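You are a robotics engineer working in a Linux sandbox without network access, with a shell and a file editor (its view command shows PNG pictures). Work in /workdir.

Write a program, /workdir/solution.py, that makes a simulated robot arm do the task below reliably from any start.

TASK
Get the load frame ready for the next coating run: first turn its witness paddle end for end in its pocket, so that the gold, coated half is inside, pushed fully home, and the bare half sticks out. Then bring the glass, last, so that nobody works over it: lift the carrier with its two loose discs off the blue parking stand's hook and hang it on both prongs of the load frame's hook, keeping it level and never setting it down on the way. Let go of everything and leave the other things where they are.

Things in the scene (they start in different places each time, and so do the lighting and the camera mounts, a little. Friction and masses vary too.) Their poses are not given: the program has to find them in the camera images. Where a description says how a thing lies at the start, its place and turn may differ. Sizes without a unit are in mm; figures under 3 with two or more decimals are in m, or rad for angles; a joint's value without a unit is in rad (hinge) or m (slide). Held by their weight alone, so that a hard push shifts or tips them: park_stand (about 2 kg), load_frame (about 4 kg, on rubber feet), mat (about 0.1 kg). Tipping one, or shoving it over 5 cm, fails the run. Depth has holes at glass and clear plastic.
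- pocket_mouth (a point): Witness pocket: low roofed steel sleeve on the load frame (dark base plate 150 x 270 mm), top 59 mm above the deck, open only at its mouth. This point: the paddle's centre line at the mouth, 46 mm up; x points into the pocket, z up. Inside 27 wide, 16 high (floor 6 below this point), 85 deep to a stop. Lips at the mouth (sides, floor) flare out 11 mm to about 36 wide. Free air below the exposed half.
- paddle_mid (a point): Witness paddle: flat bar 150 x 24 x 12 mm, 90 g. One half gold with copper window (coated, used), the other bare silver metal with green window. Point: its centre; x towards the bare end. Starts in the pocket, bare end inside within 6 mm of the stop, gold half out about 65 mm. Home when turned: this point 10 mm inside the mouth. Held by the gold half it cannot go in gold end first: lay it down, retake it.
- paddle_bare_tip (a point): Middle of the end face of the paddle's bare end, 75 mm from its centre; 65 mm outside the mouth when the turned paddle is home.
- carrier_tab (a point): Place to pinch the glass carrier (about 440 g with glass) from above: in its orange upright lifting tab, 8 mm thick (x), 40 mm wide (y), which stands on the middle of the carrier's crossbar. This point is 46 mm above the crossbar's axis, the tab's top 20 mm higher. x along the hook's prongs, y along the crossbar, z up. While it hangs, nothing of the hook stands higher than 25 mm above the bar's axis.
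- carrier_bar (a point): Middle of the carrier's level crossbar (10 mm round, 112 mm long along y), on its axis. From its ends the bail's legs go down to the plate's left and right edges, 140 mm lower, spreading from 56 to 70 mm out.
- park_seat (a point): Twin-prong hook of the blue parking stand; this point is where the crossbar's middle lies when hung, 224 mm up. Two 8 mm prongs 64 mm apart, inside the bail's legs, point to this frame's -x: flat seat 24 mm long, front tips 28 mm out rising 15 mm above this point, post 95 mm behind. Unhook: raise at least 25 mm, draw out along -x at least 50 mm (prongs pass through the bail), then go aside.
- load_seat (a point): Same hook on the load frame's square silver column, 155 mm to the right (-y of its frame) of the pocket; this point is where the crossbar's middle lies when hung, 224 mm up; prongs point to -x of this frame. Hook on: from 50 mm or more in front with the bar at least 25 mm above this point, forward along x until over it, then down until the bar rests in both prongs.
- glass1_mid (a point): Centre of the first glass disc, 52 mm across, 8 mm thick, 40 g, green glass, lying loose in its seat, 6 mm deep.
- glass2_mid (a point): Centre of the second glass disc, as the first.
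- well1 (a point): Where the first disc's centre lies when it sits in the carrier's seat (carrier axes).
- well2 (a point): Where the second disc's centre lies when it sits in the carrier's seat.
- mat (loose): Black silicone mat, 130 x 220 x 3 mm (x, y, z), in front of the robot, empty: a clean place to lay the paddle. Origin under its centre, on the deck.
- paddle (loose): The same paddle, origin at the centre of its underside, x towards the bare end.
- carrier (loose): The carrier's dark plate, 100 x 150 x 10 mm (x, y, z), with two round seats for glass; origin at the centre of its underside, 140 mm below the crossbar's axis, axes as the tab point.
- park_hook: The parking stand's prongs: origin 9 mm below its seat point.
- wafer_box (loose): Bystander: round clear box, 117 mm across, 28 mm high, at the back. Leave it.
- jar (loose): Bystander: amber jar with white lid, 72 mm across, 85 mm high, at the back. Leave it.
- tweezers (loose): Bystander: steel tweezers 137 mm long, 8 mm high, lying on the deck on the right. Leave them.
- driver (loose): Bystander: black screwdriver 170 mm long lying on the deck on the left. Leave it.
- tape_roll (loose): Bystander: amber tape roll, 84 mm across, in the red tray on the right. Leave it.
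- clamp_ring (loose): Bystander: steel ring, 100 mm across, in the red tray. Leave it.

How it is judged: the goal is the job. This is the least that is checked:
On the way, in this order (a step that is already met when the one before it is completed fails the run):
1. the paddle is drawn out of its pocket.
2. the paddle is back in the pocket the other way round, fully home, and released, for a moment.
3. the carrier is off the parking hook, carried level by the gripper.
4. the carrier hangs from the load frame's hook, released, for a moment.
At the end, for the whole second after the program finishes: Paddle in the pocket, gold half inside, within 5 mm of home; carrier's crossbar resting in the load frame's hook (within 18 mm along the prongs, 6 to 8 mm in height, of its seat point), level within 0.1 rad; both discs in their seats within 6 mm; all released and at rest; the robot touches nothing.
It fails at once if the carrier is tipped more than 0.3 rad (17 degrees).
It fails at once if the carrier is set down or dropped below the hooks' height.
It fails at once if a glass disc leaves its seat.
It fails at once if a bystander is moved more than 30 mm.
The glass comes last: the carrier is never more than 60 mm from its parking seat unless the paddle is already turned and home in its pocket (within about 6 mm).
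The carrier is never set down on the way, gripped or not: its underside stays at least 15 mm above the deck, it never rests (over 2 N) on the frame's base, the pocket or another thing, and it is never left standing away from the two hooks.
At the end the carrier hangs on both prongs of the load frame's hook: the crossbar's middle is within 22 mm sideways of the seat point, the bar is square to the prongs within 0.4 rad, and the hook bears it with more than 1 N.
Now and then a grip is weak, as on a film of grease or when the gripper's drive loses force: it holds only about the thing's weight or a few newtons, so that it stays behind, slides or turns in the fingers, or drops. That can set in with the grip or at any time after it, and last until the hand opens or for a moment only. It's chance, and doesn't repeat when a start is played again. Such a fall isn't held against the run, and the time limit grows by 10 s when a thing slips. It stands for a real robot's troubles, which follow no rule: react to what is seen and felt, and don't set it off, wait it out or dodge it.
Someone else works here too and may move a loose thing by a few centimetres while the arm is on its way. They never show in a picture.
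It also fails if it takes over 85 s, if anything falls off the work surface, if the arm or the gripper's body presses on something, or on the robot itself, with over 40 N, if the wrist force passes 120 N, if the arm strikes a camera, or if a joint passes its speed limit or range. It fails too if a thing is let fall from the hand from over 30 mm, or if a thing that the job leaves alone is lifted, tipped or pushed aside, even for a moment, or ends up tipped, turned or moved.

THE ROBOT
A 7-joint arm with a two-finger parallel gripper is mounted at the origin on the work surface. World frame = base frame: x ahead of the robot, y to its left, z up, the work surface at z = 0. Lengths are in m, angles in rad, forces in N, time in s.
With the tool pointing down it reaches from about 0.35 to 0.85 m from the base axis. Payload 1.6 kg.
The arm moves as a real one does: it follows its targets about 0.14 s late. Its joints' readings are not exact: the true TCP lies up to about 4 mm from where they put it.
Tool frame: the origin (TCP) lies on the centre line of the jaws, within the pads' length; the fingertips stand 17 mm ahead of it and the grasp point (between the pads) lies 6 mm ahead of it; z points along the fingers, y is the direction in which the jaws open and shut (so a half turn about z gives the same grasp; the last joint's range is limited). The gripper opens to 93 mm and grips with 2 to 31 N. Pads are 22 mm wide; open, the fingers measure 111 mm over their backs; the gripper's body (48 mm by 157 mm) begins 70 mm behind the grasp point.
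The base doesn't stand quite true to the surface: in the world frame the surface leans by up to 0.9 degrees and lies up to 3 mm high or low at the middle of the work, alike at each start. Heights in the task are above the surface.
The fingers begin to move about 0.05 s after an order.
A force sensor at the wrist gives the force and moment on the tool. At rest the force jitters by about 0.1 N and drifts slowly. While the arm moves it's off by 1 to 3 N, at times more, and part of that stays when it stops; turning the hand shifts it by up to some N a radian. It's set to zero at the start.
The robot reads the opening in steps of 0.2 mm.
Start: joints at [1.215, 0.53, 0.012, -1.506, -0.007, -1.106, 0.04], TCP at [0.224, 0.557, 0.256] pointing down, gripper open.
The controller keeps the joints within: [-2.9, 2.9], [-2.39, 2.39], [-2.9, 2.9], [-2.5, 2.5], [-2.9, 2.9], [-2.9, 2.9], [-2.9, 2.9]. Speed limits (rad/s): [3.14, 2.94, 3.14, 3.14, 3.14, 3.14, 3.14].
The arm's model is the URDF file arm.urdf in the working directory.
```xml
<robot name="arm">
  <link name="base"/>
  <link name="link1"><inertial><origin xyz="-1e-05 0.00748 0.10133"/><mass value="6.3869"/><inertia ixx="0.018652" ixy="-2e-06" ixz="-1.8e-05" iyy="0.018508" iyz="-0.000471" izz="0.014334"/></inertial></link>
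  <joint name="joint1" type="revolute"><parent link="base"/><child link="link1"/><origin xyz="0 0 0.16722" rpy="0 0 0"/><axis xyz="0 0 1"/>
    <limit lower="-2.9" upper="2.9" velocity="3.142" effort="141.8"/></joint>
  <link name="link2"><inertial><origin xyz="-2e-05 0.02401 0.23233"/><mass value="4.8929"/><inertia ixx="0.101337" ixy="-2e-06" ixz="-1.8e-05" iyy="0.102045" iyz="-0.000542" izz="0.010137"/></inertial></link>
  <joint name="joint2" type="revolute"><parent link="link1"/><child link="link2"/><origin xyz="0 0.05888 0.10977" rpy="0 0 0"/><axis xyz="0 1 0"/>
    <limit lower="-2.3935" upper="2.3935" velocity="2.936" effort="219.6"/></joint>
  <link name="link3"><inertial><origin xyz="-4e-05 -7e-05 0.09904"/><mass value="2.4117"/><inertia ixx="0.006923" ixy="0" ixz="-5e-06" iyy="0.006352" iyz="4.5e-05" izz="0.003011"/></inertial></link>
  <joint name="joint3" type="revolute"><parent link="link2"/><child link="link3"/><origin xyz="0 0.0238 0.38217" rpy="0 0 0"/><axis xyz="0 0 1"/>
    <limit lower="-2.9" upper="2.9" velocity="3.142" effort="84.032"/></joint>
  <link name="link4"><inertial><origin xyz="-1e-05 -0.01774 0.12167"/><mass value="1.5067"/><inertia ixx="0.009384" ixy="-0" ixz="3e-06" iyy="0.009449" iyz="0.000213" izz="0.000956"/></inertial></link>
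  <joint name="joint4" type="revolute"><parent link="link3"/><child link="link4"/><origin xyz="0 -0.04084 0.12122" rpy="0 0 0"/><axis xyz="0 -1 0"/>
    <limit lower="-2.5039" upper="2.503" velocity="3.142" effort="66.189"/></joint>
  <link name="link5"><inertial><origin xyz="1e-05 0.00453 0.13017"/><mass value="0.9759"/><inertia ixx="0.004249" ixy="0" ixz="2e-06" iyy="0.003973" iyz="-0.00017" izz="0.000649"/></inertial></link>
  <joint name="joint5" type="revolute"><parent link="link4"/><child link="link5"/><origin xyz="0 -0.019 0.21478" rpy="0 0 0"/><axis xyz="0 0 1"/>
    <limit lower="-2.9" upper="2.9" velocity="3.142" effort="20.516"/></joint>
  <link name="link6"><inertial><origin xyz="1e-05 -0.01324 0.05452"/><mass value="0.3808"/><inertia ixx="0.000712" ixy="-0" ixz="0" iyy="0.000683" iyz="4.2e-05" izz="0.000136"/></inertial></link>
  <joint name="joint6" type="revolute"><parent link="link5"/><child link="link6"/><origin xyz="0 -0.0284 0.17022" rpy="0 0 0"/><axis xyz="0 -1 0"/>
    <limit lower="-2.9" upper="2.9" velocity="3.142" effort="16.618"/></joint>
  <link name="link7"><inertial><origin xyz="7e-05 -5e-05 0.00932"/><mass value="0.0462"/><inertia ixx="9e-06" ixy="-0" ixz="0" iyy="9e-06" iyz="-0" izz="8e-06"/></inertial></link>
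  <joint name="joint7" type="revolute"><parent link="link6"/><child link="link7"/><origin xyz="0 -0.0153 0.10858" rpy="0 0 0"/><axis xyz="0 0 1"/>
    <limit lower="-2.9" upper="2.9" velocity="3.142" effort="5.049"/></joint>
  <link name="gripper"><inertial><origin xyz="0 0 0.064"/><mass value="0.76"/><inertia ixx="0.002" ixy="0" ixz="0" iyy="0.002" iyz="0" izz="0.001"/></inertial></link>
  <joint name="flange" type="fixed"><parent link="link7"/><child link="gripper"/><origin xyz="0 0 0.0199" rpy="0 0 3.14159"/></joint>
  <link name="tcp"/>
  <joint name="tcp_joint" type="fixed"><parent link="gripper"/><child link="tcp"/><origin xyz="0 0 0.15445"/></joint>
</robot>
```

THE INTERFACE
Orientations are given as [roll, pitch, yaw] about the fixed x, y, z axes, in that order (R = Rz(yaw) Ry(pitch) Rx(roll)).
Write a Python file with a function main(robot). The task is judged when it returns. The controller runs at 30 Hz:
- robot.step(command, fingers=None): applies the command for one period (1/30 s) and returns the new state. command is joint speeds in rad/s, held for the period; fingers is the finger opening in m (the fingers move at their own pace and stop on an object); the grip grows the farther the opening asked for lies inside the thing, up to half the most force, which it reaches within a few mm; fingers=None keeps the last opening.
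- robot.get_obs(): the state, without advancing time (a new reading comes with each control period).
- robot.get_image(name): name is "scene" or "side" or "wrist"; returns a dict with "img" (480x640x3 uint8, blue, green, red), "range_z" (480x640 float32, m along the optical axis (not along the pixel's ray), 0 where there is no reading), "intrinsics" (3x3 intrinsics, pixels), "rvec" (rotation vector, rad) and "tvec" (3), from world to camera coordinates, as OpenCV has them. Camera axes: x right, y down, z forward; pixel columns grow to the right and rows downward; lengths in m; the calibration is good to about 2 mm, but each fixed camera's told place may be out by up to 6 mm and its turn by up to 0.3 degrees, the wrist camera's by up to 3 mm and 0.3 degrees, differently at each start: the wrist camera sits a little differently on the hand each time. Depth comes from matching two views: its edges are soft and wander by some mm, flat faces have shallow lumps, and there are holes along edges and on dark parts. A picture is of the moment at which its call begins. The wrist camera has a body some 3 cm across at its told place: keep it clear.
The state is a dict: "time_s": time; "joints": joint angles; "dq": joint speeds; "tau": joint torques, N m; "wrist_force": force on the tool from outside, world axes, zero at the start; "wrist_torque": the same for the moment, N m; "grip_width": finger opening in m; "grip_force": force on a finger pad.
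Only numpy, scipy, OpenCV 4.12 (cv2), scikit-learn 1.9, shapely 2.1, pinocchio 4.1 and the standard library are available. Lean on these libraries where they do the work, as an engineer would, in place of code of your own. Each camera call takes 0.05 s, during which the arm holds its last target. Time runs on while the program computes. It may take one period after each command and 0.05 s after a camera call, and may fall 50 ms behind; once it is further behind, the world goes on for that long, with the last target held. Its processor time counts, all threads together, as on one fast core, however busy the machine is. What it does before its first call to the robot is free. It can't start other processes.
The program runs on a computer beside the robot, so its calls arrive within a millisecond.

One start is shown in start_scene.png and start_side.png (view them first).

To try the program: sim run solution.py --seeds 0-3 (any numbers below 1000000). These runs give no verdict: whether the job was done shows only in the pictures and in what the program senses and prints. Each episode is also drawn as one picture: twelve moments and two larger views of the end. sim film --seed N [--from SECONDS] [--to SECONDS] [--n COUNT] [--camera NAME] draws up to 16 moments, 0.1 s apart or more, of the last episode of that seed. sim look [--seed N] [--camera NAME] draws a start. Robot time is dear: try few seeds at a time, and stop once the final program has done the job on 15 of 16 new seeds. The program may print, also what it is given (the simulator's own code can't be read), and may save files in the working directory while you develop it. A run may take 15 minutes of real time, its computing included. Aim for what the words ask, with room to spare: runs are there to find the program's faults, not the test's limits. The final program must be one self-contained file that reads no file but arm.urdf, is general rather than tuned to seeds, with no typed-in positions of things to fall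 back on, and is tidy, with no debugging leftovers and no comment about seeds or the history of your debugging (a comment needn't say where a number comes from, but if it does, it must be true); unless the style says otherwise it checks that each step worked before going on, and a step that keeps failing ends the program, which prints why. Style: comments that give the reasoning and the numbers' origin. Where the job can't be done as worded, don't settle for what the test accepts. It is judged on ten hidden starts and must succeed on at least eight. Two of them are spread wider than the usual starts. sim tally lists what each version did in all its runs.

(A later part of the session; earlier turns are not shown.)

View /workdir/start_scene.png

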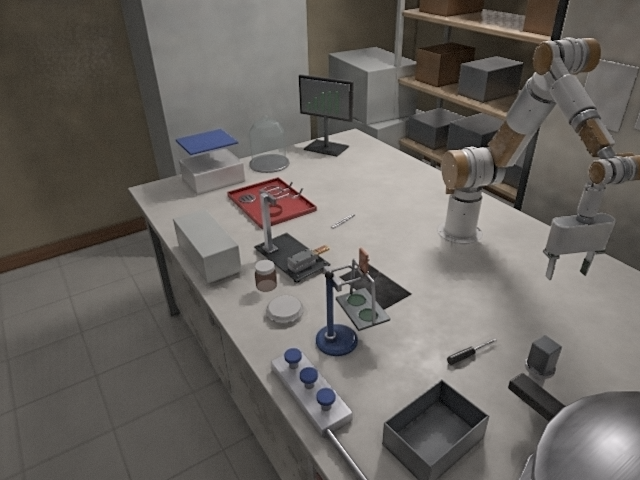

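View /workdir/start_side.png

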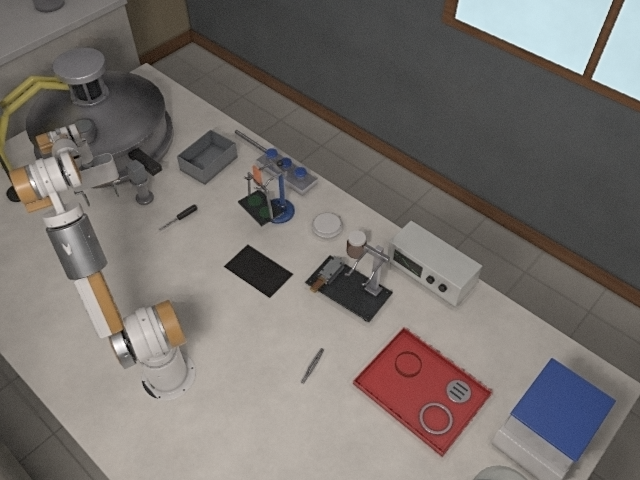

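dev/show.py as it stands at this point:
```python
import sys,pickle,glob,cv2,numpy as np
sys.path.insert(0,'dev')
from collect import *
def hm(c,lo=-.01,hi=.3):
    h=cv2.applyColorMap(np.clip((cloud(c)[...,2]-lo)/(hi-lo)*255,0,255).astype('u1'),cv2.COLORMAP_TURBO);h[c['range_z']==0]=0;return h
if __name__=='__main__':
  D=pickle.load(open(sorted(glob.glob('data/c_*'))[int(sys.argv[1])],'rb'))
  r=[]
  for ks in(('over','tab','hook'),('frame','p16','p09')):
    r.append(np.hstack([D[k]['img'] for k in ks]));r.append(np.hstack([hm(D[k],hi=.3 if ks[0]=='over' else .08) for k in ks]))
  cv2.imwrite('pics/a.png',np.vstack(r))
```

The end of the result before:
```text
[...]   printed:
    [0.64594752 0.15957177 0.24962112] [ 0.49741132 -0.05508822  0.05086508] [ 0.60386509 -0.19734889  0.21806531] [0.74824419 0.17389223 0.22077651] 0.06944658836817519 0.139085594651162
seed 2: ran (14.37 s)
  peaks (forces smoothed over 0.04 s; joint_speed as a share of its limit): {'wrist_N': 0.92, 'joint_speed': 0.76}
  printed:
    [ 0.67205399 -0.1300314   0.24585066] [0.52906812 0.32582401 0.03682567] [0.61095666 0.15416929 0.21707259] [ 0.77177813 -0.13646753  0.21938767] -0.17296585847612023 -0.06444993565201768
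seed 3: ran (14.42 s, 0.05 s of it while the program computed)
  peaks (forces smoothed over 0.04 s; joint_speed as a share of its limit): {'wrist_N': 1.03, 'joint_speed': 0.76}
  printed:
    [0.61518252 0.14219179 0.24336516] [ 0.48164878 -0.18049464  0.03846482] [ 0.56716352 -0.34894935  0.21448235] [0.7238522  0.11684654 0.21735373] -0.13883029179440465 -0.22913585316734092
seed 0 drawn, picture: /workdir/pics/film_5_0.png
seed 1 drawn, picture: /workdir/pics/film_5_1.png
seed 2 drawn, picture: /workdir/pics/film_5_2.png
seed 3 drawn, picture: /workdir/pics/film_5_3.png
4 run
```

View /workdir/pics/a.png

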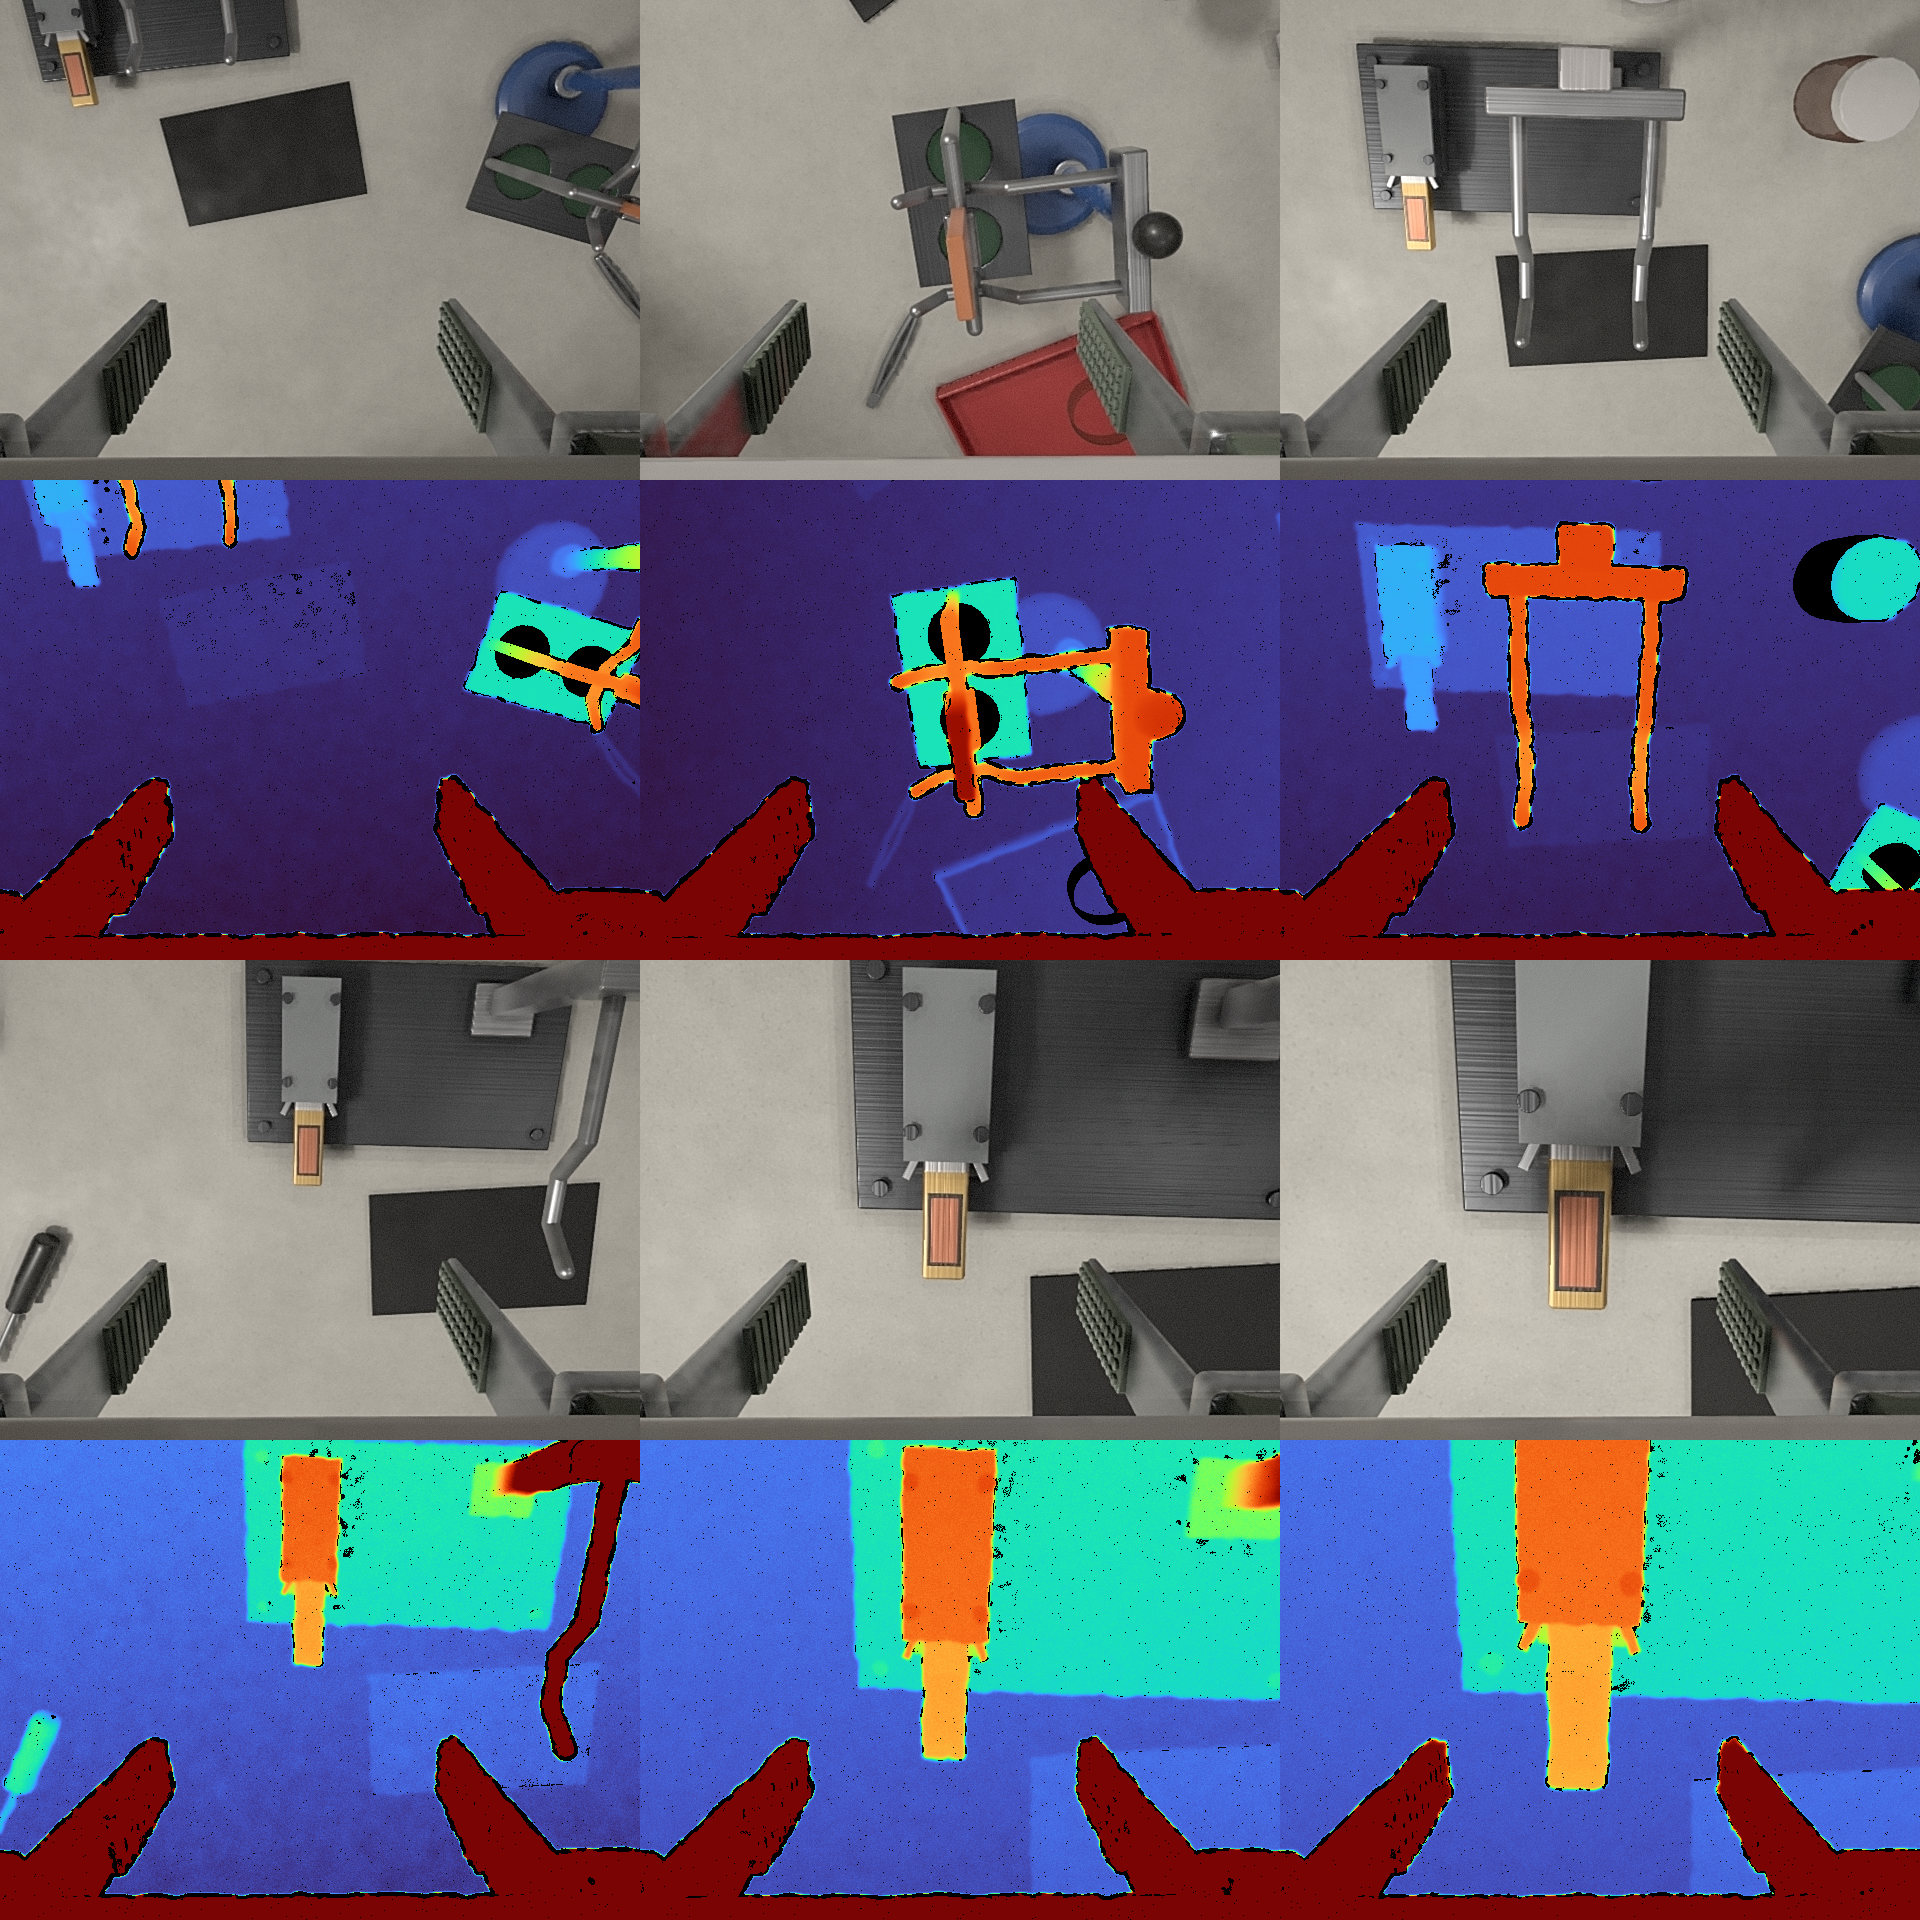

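```bash
cd /workdir; cat > dev/an1.py <<'E'
from show import *
np.set_printoptions(precision=4,suppress=True,linewidth=170)
def cam(c):
    R=cv2.Rodrigues(c['rvec'])[0];M=np.eye(4);M[:3,:3]=R.T;M[:3,3]=-R.T@c['tvec'];return M
def plane(P):
    P=P[abs(P[:,2])<.025];w=np.array([0,0,np.median(P[:,2])]);A=np.c_[P[:,:2]-[.55,0],np.ones(len(P))]
    for t in(.012,.006,.003,.002,.002):
        k=abs(A@w-P[:,2])<t;w=np.linalg.lstsq(A[k],P[k,2],rcond=None)[0]
    return w,np.std((A@w-P[:,2])[k])
ims=[]
for f in sorted(glob.glob('data/c_*')):
    D=pickle.load(open(f,'rb'));print(f)
    for k in('scene','side','wrist','over','tab','tab2','hook','frame','p16','p09'):
        c=D[k];M=np.linalg.inv(fk(c['obs']['joints']))@cam(c);P=cloud(c)[c['range_z']>0][::7]
        if k in('scene','side'):P=P[(abs(P[:,0]-.55)<.3)&(abs(P[:,1])<.5)]
        w,s=plane(P)
        print(k.ljust(6),M[:3,3]*1000,np.degrees(Ro.from_matrix(M[:3,:3]).as_euler('xyz')),'plane',np.degrees(w[:2]),round(w[2]*1000,1),round(s*1000,2),'err',(fk(c['obs']['joints'])-fk(c['qt']))[:3,3]*1000,c['obs']['wrist_force'].round(1))
    ims.append(np.hstack([D[k]['img'] for k in('tab','hook','p16')]))
cv2.imwrite('pics/a.png',np.vstack(ims[1:]))
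L=D['log'];print(np.array([np.r_[o['time_s'],(fk(o['joints'])-fk(q))[:3,3]*1000,o['wrist_force'],o['wrist_torque']] for o,q in L[-75:]]).round(2))
E
PYTHONPATH=dev python3 dev/an1.py
```

View /workdir/pics/a.png

```text
Traceback (most recent call last):
  File "/workdir/dev/an1.py", line 1, in <module>
    from show import *
  File "/workdir/dev/show.py", line 1, in <module>
    import sys,pickle,glob,cv2,numpy as np
ModuleNotFoundError: No module named 'cv2'
```

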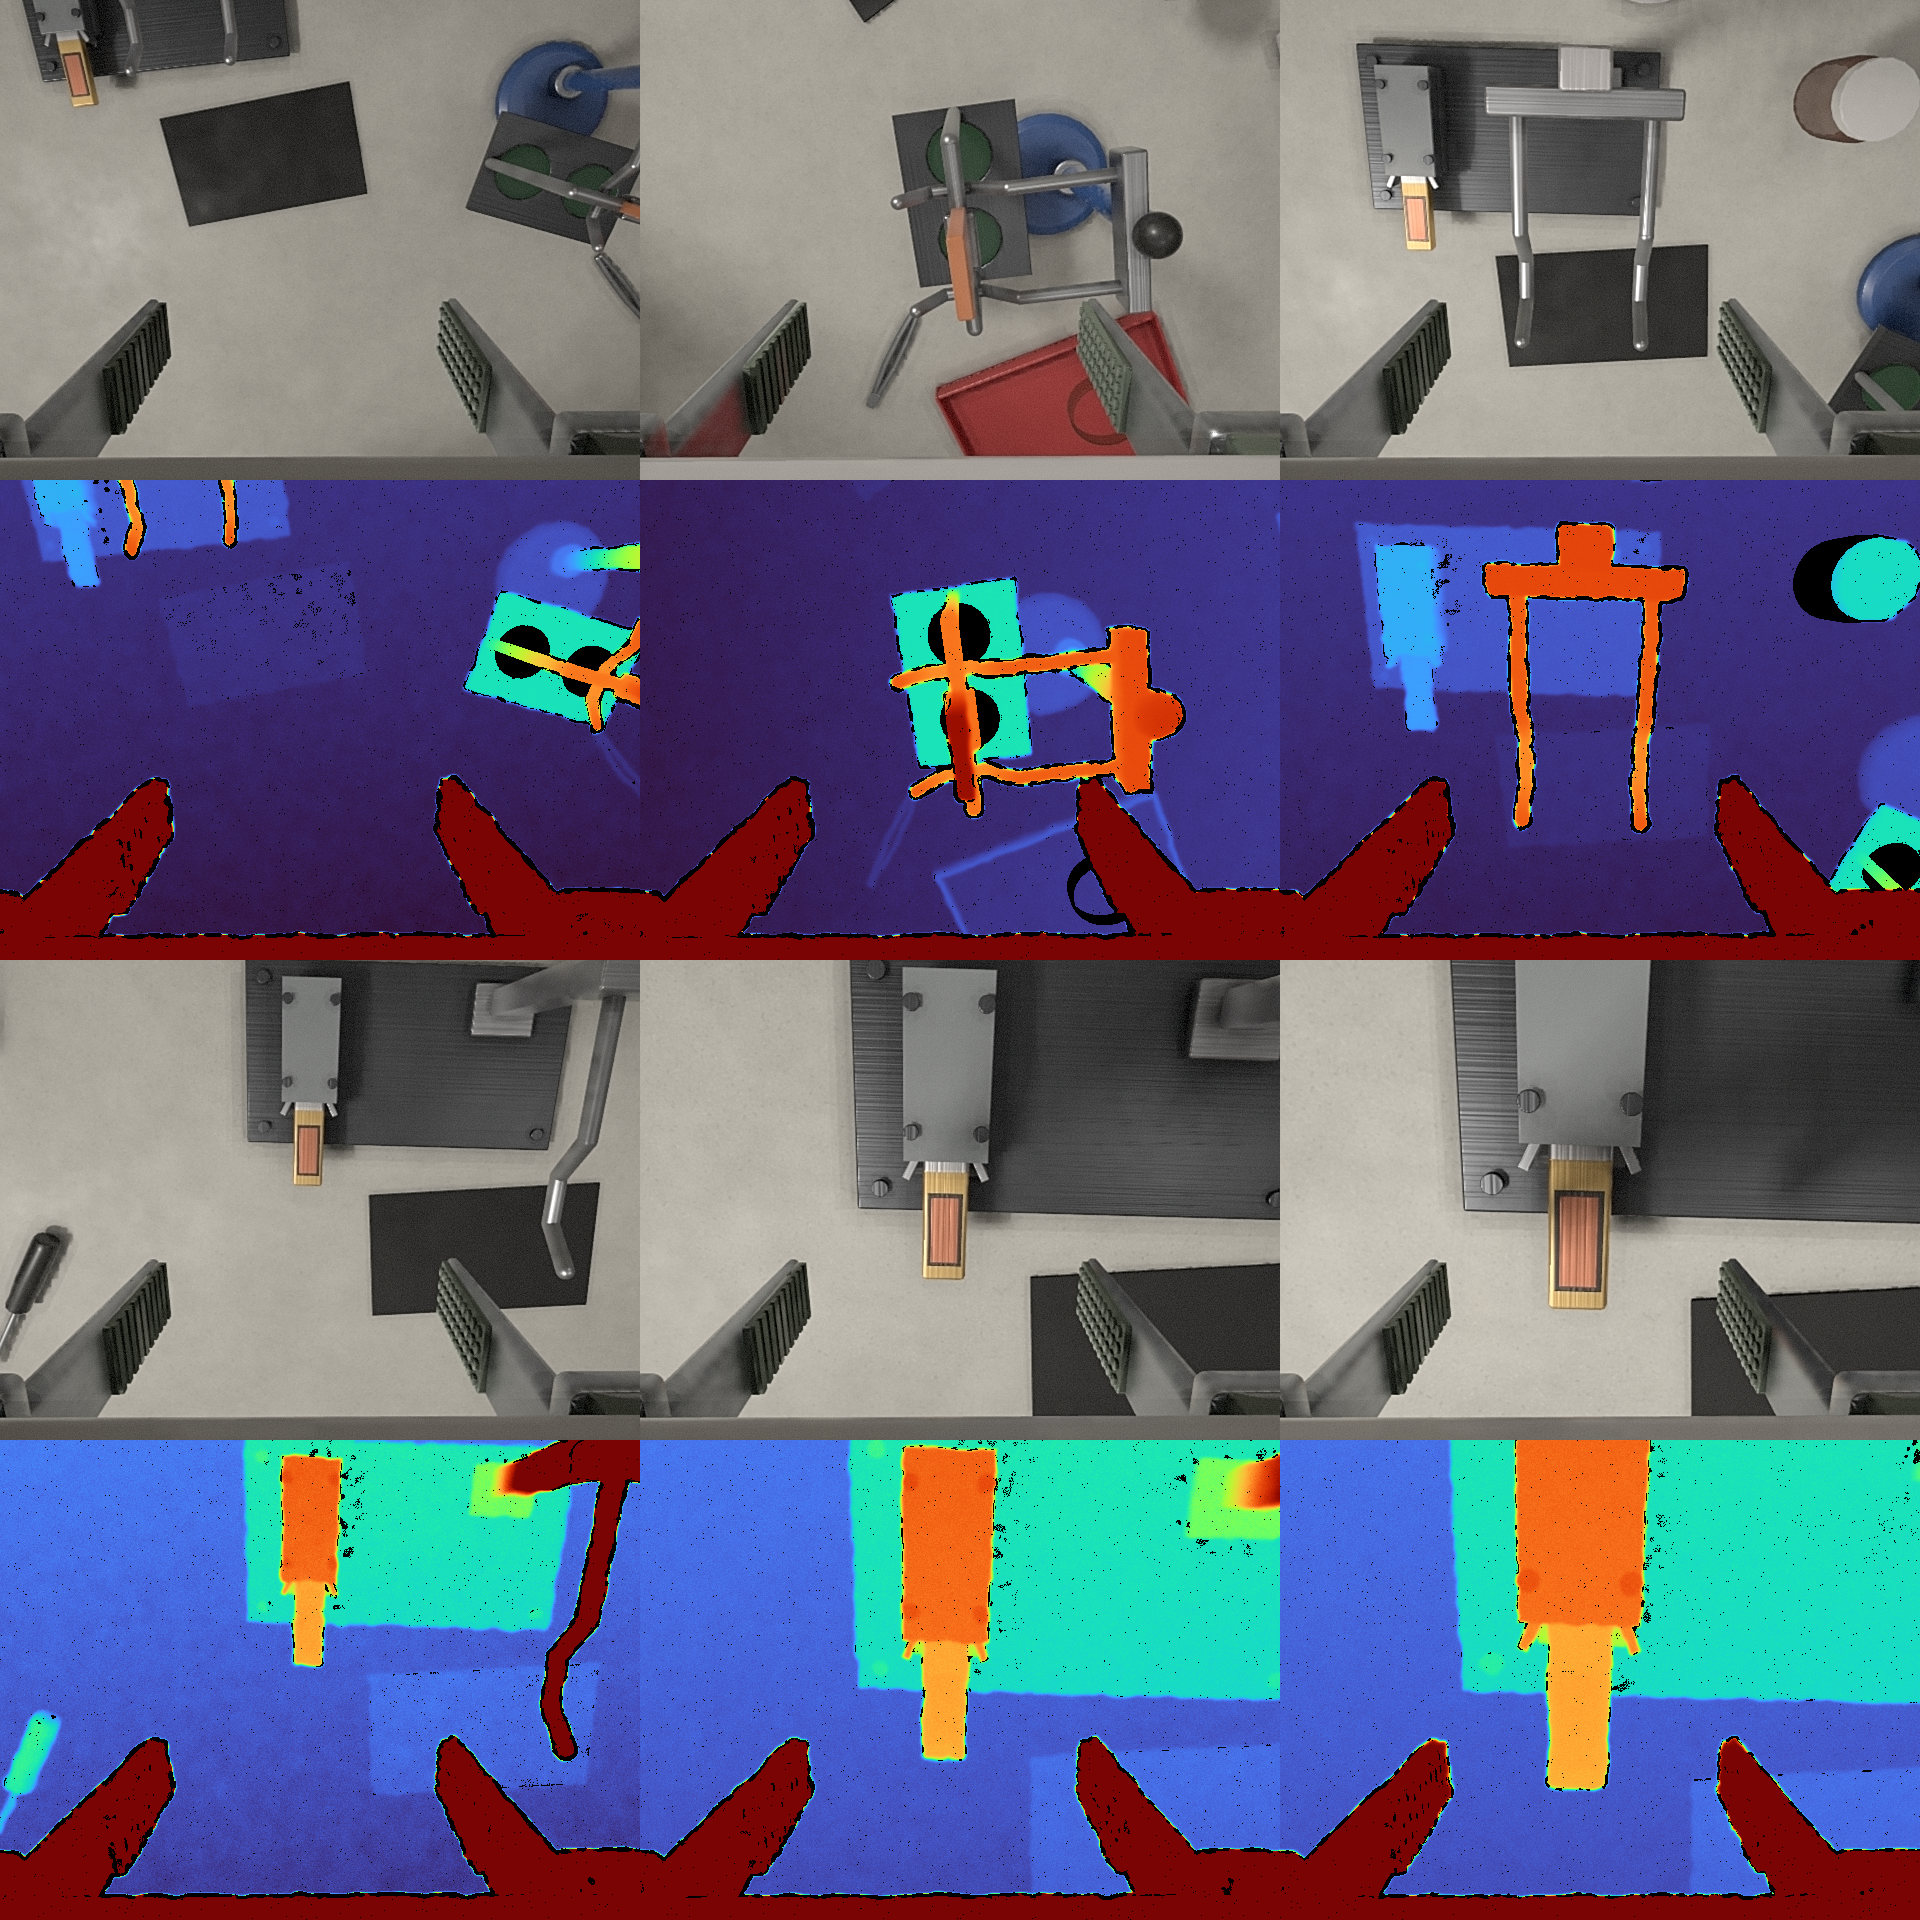

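```bash
cd /workdir; python3 dev/an1.py
```

View /workdir/pics/a.png

```text
data/c_1799216416631.pkl
scene  [ 878.752   782.5394 -814.7757] [ 55.405   -0.1904 -80.5762] plane [ 0.516  -0.0714] -1.3 1.1 err [0.0016 0.0061 0.0062] [-0. -0.  0.]
side   [-1599.9644    36.869  -1495.9343] [ 39.1167   0.8392 114.2818] plane [ 0.6855 -0.0789] -3.0 1.13 err [0.0041 0.01   0.0125] [-0.  -0.1  0.1]
wrist  [  72.2176    8.0281 -134.0947] [-15.3129   0.1206  89.928 ] plane [0.64   0.3228] -4.8 0.78 err [0.0036 0.0127 0.014 ] [-0.   0.1 -0.1]
over   [  72.1057    7.9777 -134.1977] [-15.3036   0.1186  89.9226] plane [1.1198 0.1314] 0.6 0.92 err [-0.298   0.6452  0.3302] [ 0.7 -1.1 -0.1]
tab    [  72.2207    8.0155 -134.0822] [-15.3124   0.1163  89.9311] plane [ 1.03   -0.2311] 0.0 0.85 err [-0.057  -0.0163 -0.1635] [0.1 0.  0.1]
tab2   [  72.2287    8.0154 -134.1015] [-15.3092   0.1205  89.9194] plane [ 1.1854 -0.0828] 1.0 0.91 err [-0.0087 -0.1422  0.0657] [ 1.1 -1.4 -0.2]
hook   [  72.1795    8.0132 -134.0163] [-15.3218   0.1147  89.93  ] plane [1.06   0.1435] -0.7 0.86 err [-0.1568 -0.8539  0.6251] [ 1.  -1.1  0.2]
frame  [  72.2146    7.9759 -134.0892] [-15.3143   0.1179  89.922 ] plane [1.0288 0.2131] -1.4 0.85 err [ 0.1572 -0.1077  0.1565] [ 1.  -0.9  0.2]
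p16    [  72.2141    8.029  -134.0914] [-15.3145   0.1205  89.929 ] plane [ 1.051  -0.0669] -0.2 0.89 err [0.2287 0.1122 0.8541] [ 1.2 -0.7  0. ]
p09    [  72.2661    8.0429 -134.0868] [-15.3112   0.1201  89.9297] plane [1.0403 0.0734] -1.2 0.76 err [0.3615 0.019  0.2588] [ 1.2 -1.   0.2]
data/c_1799216417827.pkl
scene  [ 877.0925  803.3501 -802.0753] [ 55.7762  -1.0736 -80.1624] plane [ 0.6892 -0.2058] -4.0 1.14 err [0.0025 0.0045 0.0062] [ 0.1 -0.1  0.2]
side   [-1585.4828     8.9792 -1496.3141] [ 39.0211   1.1705 115.4028] plane [ 0.559  -0.3933] -13.8 1.16 err [0.0046 0.0075 0.0129] [-0.1 -0.  -0.1]
wrist  [  72.2179    8.0262 -134.0899] [-15.3134   0.1206  89.9279] plane [0.7301 0.2606] -4.2 0.78 err [0.0045 0.014  0.0179] [ 0.  -0.  -0.1]
over   [  72.1064    7.9763 -134.1946] [-15.3038   0.1187  89.9226] plane [1.1063 0.0146] -0.2 0.93 err [-0.2976  0.6456  0.3326] [-0.1 -0.3 -0.1]
tab    [  72.1696    8.0557 -134.036 ] [-15.3154   0.1155  89.9352] plane [ 1.0804 -0.0111] -1.1 0.88 err [ 0.0234 -0.2585  0.0662] [-0.1  0.  -0.3]
tab2   [  72.2236    8.0162 -134.0951] [-15.3124   0.1204  89.9196] plane [1.045  0.0996] -1.3 0.89 err [ 0.0031 -0.0836  0.0519] [ 0.1 -0.7 -0.1]
hook   [  72.1299    8.0321 -134.1255] [-15.3137   0.1225  89.9342] plane [ 1.3592 -0.605 ] -1.2 1.07 err [-0.019   0.4637  0.7013] [ 0.  -0.3 -0.2]
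frame  [  72.2684    8.0346 -134.1858] [-15.3027   0.1247  89.9247] plane [ 1.1126 -0.1538] -0.2 0.86 err [ 0.2082 -0.2882  0.1168] [-0.2 -0.5 -0.2]
p16    [  72.2151    8.0246 -134.0922] [-15.3141   0.1188  89.9294] plane [ 1.0585 -0.1504] -0.4 0.74 err [ 0.2962 -0.1171  0.8788] [ 0.1 -0.5 -0.4]
p09    [  72.2557    7.9941 -134.1077] [-15.3115   0.1207  89.925 ] plane [ 1.0611 -0.2067] -0.5 0.65 err [ 0.4324 -0.0913  0.4143] [-0.3 -0.2 -0.3]
data/c_1799216417869.pkl
scene  [ 860.0198  793.598  -776.4902] [ 55.8081  -0.3242 -79.9091] plane [0.6418 0.0265] -5.8 1.12 err [0.0028 0.0051 0.0076] [-0.   0.   0.1]
side   [-1586.8621    30.9356 -1510.316 ] [ 38.7815  -0.3861 115.9946] plane [ 0.6364 -0.1557] -6.9 1.14 err [0.0029 0.0105 0.014 ] [ 0.2 -0.   0. ]
wrist  [  72.2179    8.0247 -134.0902] [-15.3131   0.1205  89.9278] plane [0.7967 0.2507] -4.7 0.77 err [0.0057 0.0117 0.0173] [0.1 0.  0. ]
over   [  72.1052    7.9768 -134.1954] [-15.3036   0.1186  89.9226] plane [ 1.099  -0.0545] -1.4 0.93 err [-0.298   0.6455  0.3313] [-1.2  0.3 -0.2]
tab    [  72.1544    8.035  -134.0397] [-15.3134   0.1146  89.9366] plane [ 1.1433 -0.0322] -2.4 0.9 err [ 0.0051 -0.3007  0.1486] [ 0.2  0.4 -0.1]
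tab2   [  72.222     8.0176 -134.0948] [-15.3122   0.1205  89.9195] plane [1.0477 0.0165] -2.4 0.88 err [ 0.0032 -0.065  -0.0209] [-0.9 -0.2 -0. ]
hook   [  72.1795    8.0562 -134.1577] [-15.3091   0.1243  89.9335] plane [ 1.0974 -0.2187] -1.7 0.88 err [0.0521 0.5904 0.187 ] [-1.1 -0.   0.1]
frame  [  72.258     8.0222 -134.1836] [-15.302    0.1218  89.9253] plane [ 1.0951 -0.1165] -1.3 0.85 err [ 0.2278 -0.1569  0.1035] [-1.  -0.1  0.1]
p16    [  72.2132    8.0256 -134.0905] [-15.3148   0.1202  89.928 ] plane [0.5381 0.007 ] -1.2 1.05 err [ 0.3326 -0.0476  0.8923] [-1.1 -0.  -0.2]
p09    [  72.2553    7.9943 -134.1088] [-15.3111   0.1208  89.9249] plane [-0.1609  0.2851] -1.4 0.96 err [0.4528 0.0254 0.4286] [-0.9 -0.1  0.1]
data/c_1799216417900.pkl
scene  [ 891.7126  798.3169 -800.7657] [ 55.913   -1.9348 -79.8131] plane [ 0.6933 -0.0165] -12.2 1.13 err [0.0027 0.0046 0.0086] [-0.   0.1 -0.1]
side   [-1584.656     25.743  -1532.0172] [ 38.6766   1.0066 115.4534] plane [ 0.8638 -0.0432] 3.1 1.14 err [0.0055 0.0095 0.0136] [ 0.1 -0.1 -0.2]
wrist  [  72.2199    8.0227 -134.0852] [-15.3132   0.1206  89.9278] plane [1.0102 0.2506] -3.3 0.77 err [0.0041 0.0123 0.0172] [-0.1  0.   0. ]
over   [  72.1076    7.9732 -134.1907] [-15.3037   0.1188  89.9228] plane [ 1.1813 -0.2549] -0.7 0.92 err [-0.2985  0.6456  0.3309] [-0.2 -0.4  0.3]
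tab    [  72.2222    8.0128 -134.0423] [-15.3122   0.1146  89.9316] plane [ 1.3745 -0.0688] -2.1 0.92 err [-0.1029 -0.0436  0.2139] [-0.   0.2 -0.2]
tab2   [  72.2242    8.0085 -134.0903] [-15.3123   0.1206  89.9192] plane [ 1.1412 -0.3638] -2.2 0.9 err [-0.0597 -0.2481 -0.067 ] [-0.4 -0.5  0.1]
hook   [  72.2136    8.0289 -134.2264] [-15.3003   0.1162  89.9259] plane [ 1.0863 -0.1653] -0.9 0.89 err [ 0.283  -0.7206  0.2903] [-0.3 -0.2  0.4]
frame  [  72.1911    8.0341 -134.0341] [-15.3201   0.1209  89.9288] plane [ 1.0049 -0.0559] -1.5 0.82 err [-0.0057 -0.2334  0.3409] [-0.5 -0.3  0. ]
p16    [  72.2465    7.9879 -134.1325] [-15.3089   0.1174  89.9278] plane [ 1.0331 -0.0884] -1.7 0.69 err [0.263  0.2791 0.901 ] [-0.3 -0.4  0.1]
p09    [  72.2464    8.029  -134.0783] [-15.3135   0.1215  89.9292] plane [ 1.0214 -0.0882] -1.8 0.65 err [ 0.4504 -0.0479  0.3568] [-0.3 -0.3 -0.1]
[[10.45 -0.05 -0.24  0.3  -0.46 -0.27 -0.1   0.01 -0.   -0.01]
 [10.53  0.01 -0.23  0.41 -0.49 -0.38 -0.1  -0.   -0.01 -0.01]
 [10.57 -0.01 -0.21  0.76 -0.34 -0.34 -0.14 -0.   -0.01 -0.  ]
 [10.6  -0.12 -0.18  1.6  -0.58 -0.33  0.06  0.   -0.   -0.01]
 [10.63 -0.33 -0.14  3.09 -0.69 -0.37 -0.36  0.   -0.   -0.01]
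 [10.67 -0.62 -0.07  5.35 -0.49 -0.41 -0.2  -0.01  0.01 -0.  ]
 [10.7  -0.72  0.22  8.31 -0.13  0.15  0.25 -0.01  0.   -0.01]
 [10.73 -0.77  0.61 11.71 -0.51 -0.15  0.5   0.01 -0.   -0.  ]
 [10.77 -1.01  0.97 15.23 -0.22 -0.34  0.67  0.   -0.01 -0.01]
 [10.8  -1.44  1.27 18.66 -0.69 -0.39  1.21  0.   -0.   -0.01]
 [10.83 -1.98  1.48 21.88 -0.78 -0.83  1.1  -0.    0.   -0.01]
 [10.87 -2.53  1.6  24.79 -0.65 -0.58  0.97  0.    0.01 -0.  ]
 [10.9  -3.05  1.62 27.34 -0.56 -0.33  1.78  0.    0.01  0.  ]
 [10.93 -3.51  1.6  29.54 -0.75 -0.35  1.12  0.    0.   -0.01]
 [10.97 -3.88  1.58 31.37 -0.7   0.41  0.51 -0.01  0.01 -0.  ]
 [11.   -4.14  1.58 32.76 -0.45 -0.17  0.37  0.   -0.01 -0.  ]
 [11.03 -4.32  1.56 33.65 -0.64 -0.07  0.6  -0.   -0.   -0.01]
 [11.07 -4.44  1.53 33.98 -1.42 -0.55  1.38  0.   -0.   -0.  ]
 [11.1  -4.5   1.46 33.7  -1.8  -0.12  0.3  -0.   -0.   -0.  ]
 [11.13 -4.49  1.37 32.81 -0.84  0.13  0.04  0.   -0.   -0.  ]
 [11.17 -4.43  1.24 31.33 -1.07  0.29  0.22 -0.   -0.01 -0.  ]
 [11.2  -4.31  1.1  29.27 -0.11  0.14  0.72 -0.   -0.01  0.  ]
 [11.23 -4.13  0.93 26.72 -0.49 -0.38 -0.15  0.   -0.01 -0.  ]
 [11.27 -3.9   0.74 23.73 -0.48 -0.   -0.59 -0.01 -0.02 -0.01]
 [11.3  -3.63  0.55 20.42 -0.94 -0.16 -0.05  0.   -0.01 -0.01]
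 [11.33 -3.32  0.36 16.88 -1.44 -0.47 -1.18  0.   -0.01 -0.01]
 [11.37 -2.98  0.17 13.26 -0.49 -1.14 -0.8  -0.   -0.01 -0.01]
 [11.4  -2.62  0.01  9.73 -0.27 -0.75 -0.15  0.   -0.01 -0.01]
 [11.43 -2.21 -0.13  6.51  0.06  0.4  -0.39 -0.   -0.01 -0.  ]
 [11.47 -1.79 -0.21  3.78 -0.11 -0.34 -0.65 -0.   -0.01  0.  ]
 [11.5  -1.37 -0.24  1.76 -0.62 -0.36 -0.72 -0.   -0.01 -0.01]
 [11.53 -0.99 -0.2   0.56 -0.26 -0.31 -0.65  0.   -0.02 -0.01]
 [11.57 -0.65 -0.11  0.08 -0.5  -0.41 -0.52 -0.   -0.01 -0.01]
 [11.6  -0.34  0.01  0.09 -0.56 -0.22  0.07 -0.   -0.01 -0.01]
 [11.63 -0.11  0.12  0.22 -0.56 -0.1  -0.28 -0.   -0.01 -0.  ]
 [11.67  0.04  0.19  0.42 -0.41 -0.23  0.02  0.   -0.01  0.  ]
 [11.7   0.15  0.24  0.62 -0.41 -0.18  0.09 -0.   -0.01 -0.  ]
 [11.73  0.23  0.27  0.79 -0.35 -0.34  0.11  0.   -0.01 -0.01]
 [11.77  0.27  0.3   0.9  -0.44 -0.11  0.27 -0.01 -0.   -0.  ]
 [11.8   0.3   0.31  0.95 -0.59 -0.04  0.15 -0.01 -0.01 -0.  ]
 [11.83  0.3   0.31  0.94 -0.23 -0.41  0.2  -0.   -0.   -0.01]
 [11.92  0.25  0.22  0.92 -0.53 -0.14  0.32 -0.01 -0.   -0.  ]
 [11.95  0.32  0.16  1.2  -0.31 -0.38  0.42 -0.01 -0.01 -0.01]
 [11.98  0.54  0.09  1.94 -0.31 -0.32  0.16 -0.   -0.01 -0.01]
 [12.02  0.93  0.02  3.25 -0.36 -0.3   0.1  -0.01 -0.01 -0.01]
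 [12.05  1.53 -0.06  5.11 -0.19 -0.38  0.41 -0.01 -0.   -0.  ]
 [12.08  2.31 -0.18  7.39 -0.26 -0.09  0.52  0.   -0.   -0.01]
 [12.12  3.22 -0.38  9.91 -0.12 -0.14  0.07  0.   -0.01 -0.01]
 [12.15  4.19 -0.69 12.48  0.05  0.11  0.54 -0.01 -0.01 -0.  ]
 [12.18  5.08 -1.   14.91  0.38 -0.19  0.68 -0.01 -0.02  0.  ]
 [12.22  5.78 -1.26 17.05  0.58 -0.58  0.81 -0.01 -0.02 -0.  ]
 [12.25  6.28 -1.44 18.76  0.54 -0.63  0.38 -0.01 -0.01 -0.01]
 [12.28  6.54 -1.55 19.97 -0.29 -0.77  0.98 -0.01 -0.01 -0.01]
 [12.32  6.59 -1.61 20.62 -0.13 -0.25  0.63 -0.   -0.01 -0.01]
 [12.35  6.46 -1.66 20.74 -0.26 -0.16  0.64  0.   -0.01 -0.  ]
 [12.38  6.19 -1.7  20.33 -0.57 -0.01  0.43  0.   -0.   -0.01]
 [12.42  5.8  -1.72 19.41 -0.55  0.27  0.53 -0.   -0.   -0.01]
 [12.45  5.26 -1.74 17.98 -0.17 -0.36  0.2  -0.   -0.01 -0.  ]
 [12.48  4.6  -1.74 16.09 -0.04 -1.28 -0.03  0.   -0.01 -0.01]
 [12.52  3.82 -1.73 13.81 -0.05 -1.4  -0.6   0.    0.01 -0.  ]
 [12.55  2.96 -1.71 11.25 -0.24 -1.01 -0.65  0.    0.01 -0.  ]
 [12.58  2.1  -1.65  8.57 -0.47 -0.75 -0.79  0.    0.   -0.01]
 [12.62  1.3  -1.53  5.96 -0.24 -0.91 -0.06 -0.    0.   -0.  ]
 [12.65  0.62 -1.37  3.61 -0.5  -0.47 -0.05  0.01  0.01 -0.  ]
 [12.68  0.12 -1.18  1.76 -0.73 -0.28  0.04  0.    0.   -0.01]
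 [12.72 -0.14 -0.98  0.55 -0.3  -0.36 -0.05 -0.    0.01 -0.  ]
 [12.75 -0.19 -0.77 -0.03 -0.18 -0.14 -0.14 -0.   -0.    0.  ]
 [12.78 -0.07 -0.56 -0.15 -0.32 -0.08  0.03 -0.    0.   -0.01]
 [12.82  0.1  -0.38 -0.13 -0.46 -0.11  0.1   0.   -0.01 -0.  ]
 [12.85  0.23 -0.26 -0.06 -0.52 -0.03  0.36  0.   -0.   -0.01]
 [12.88  0.32 -0.19  0.03 -0.41 -0.16  0.16  0.   -0.01 -0.01]
 [12.92  0.38 -0.15  0.13 -0.62 -0.24  0.09 -0.   -0.01 -0.01]
 [12.95  0.43 -0.11  0.23 -0.27 -0.57  0.16  0.   -0.   -0.  ]
 [12.98  0.46 -0.08  0.3  -0.45 -0.47 -0.15 -0.   -0.01 -0.  ]
 [13.02  0.47 -0.06  0.34 -0.42 -0.46  0.13 -0.   -0.01 -0.01]]
```

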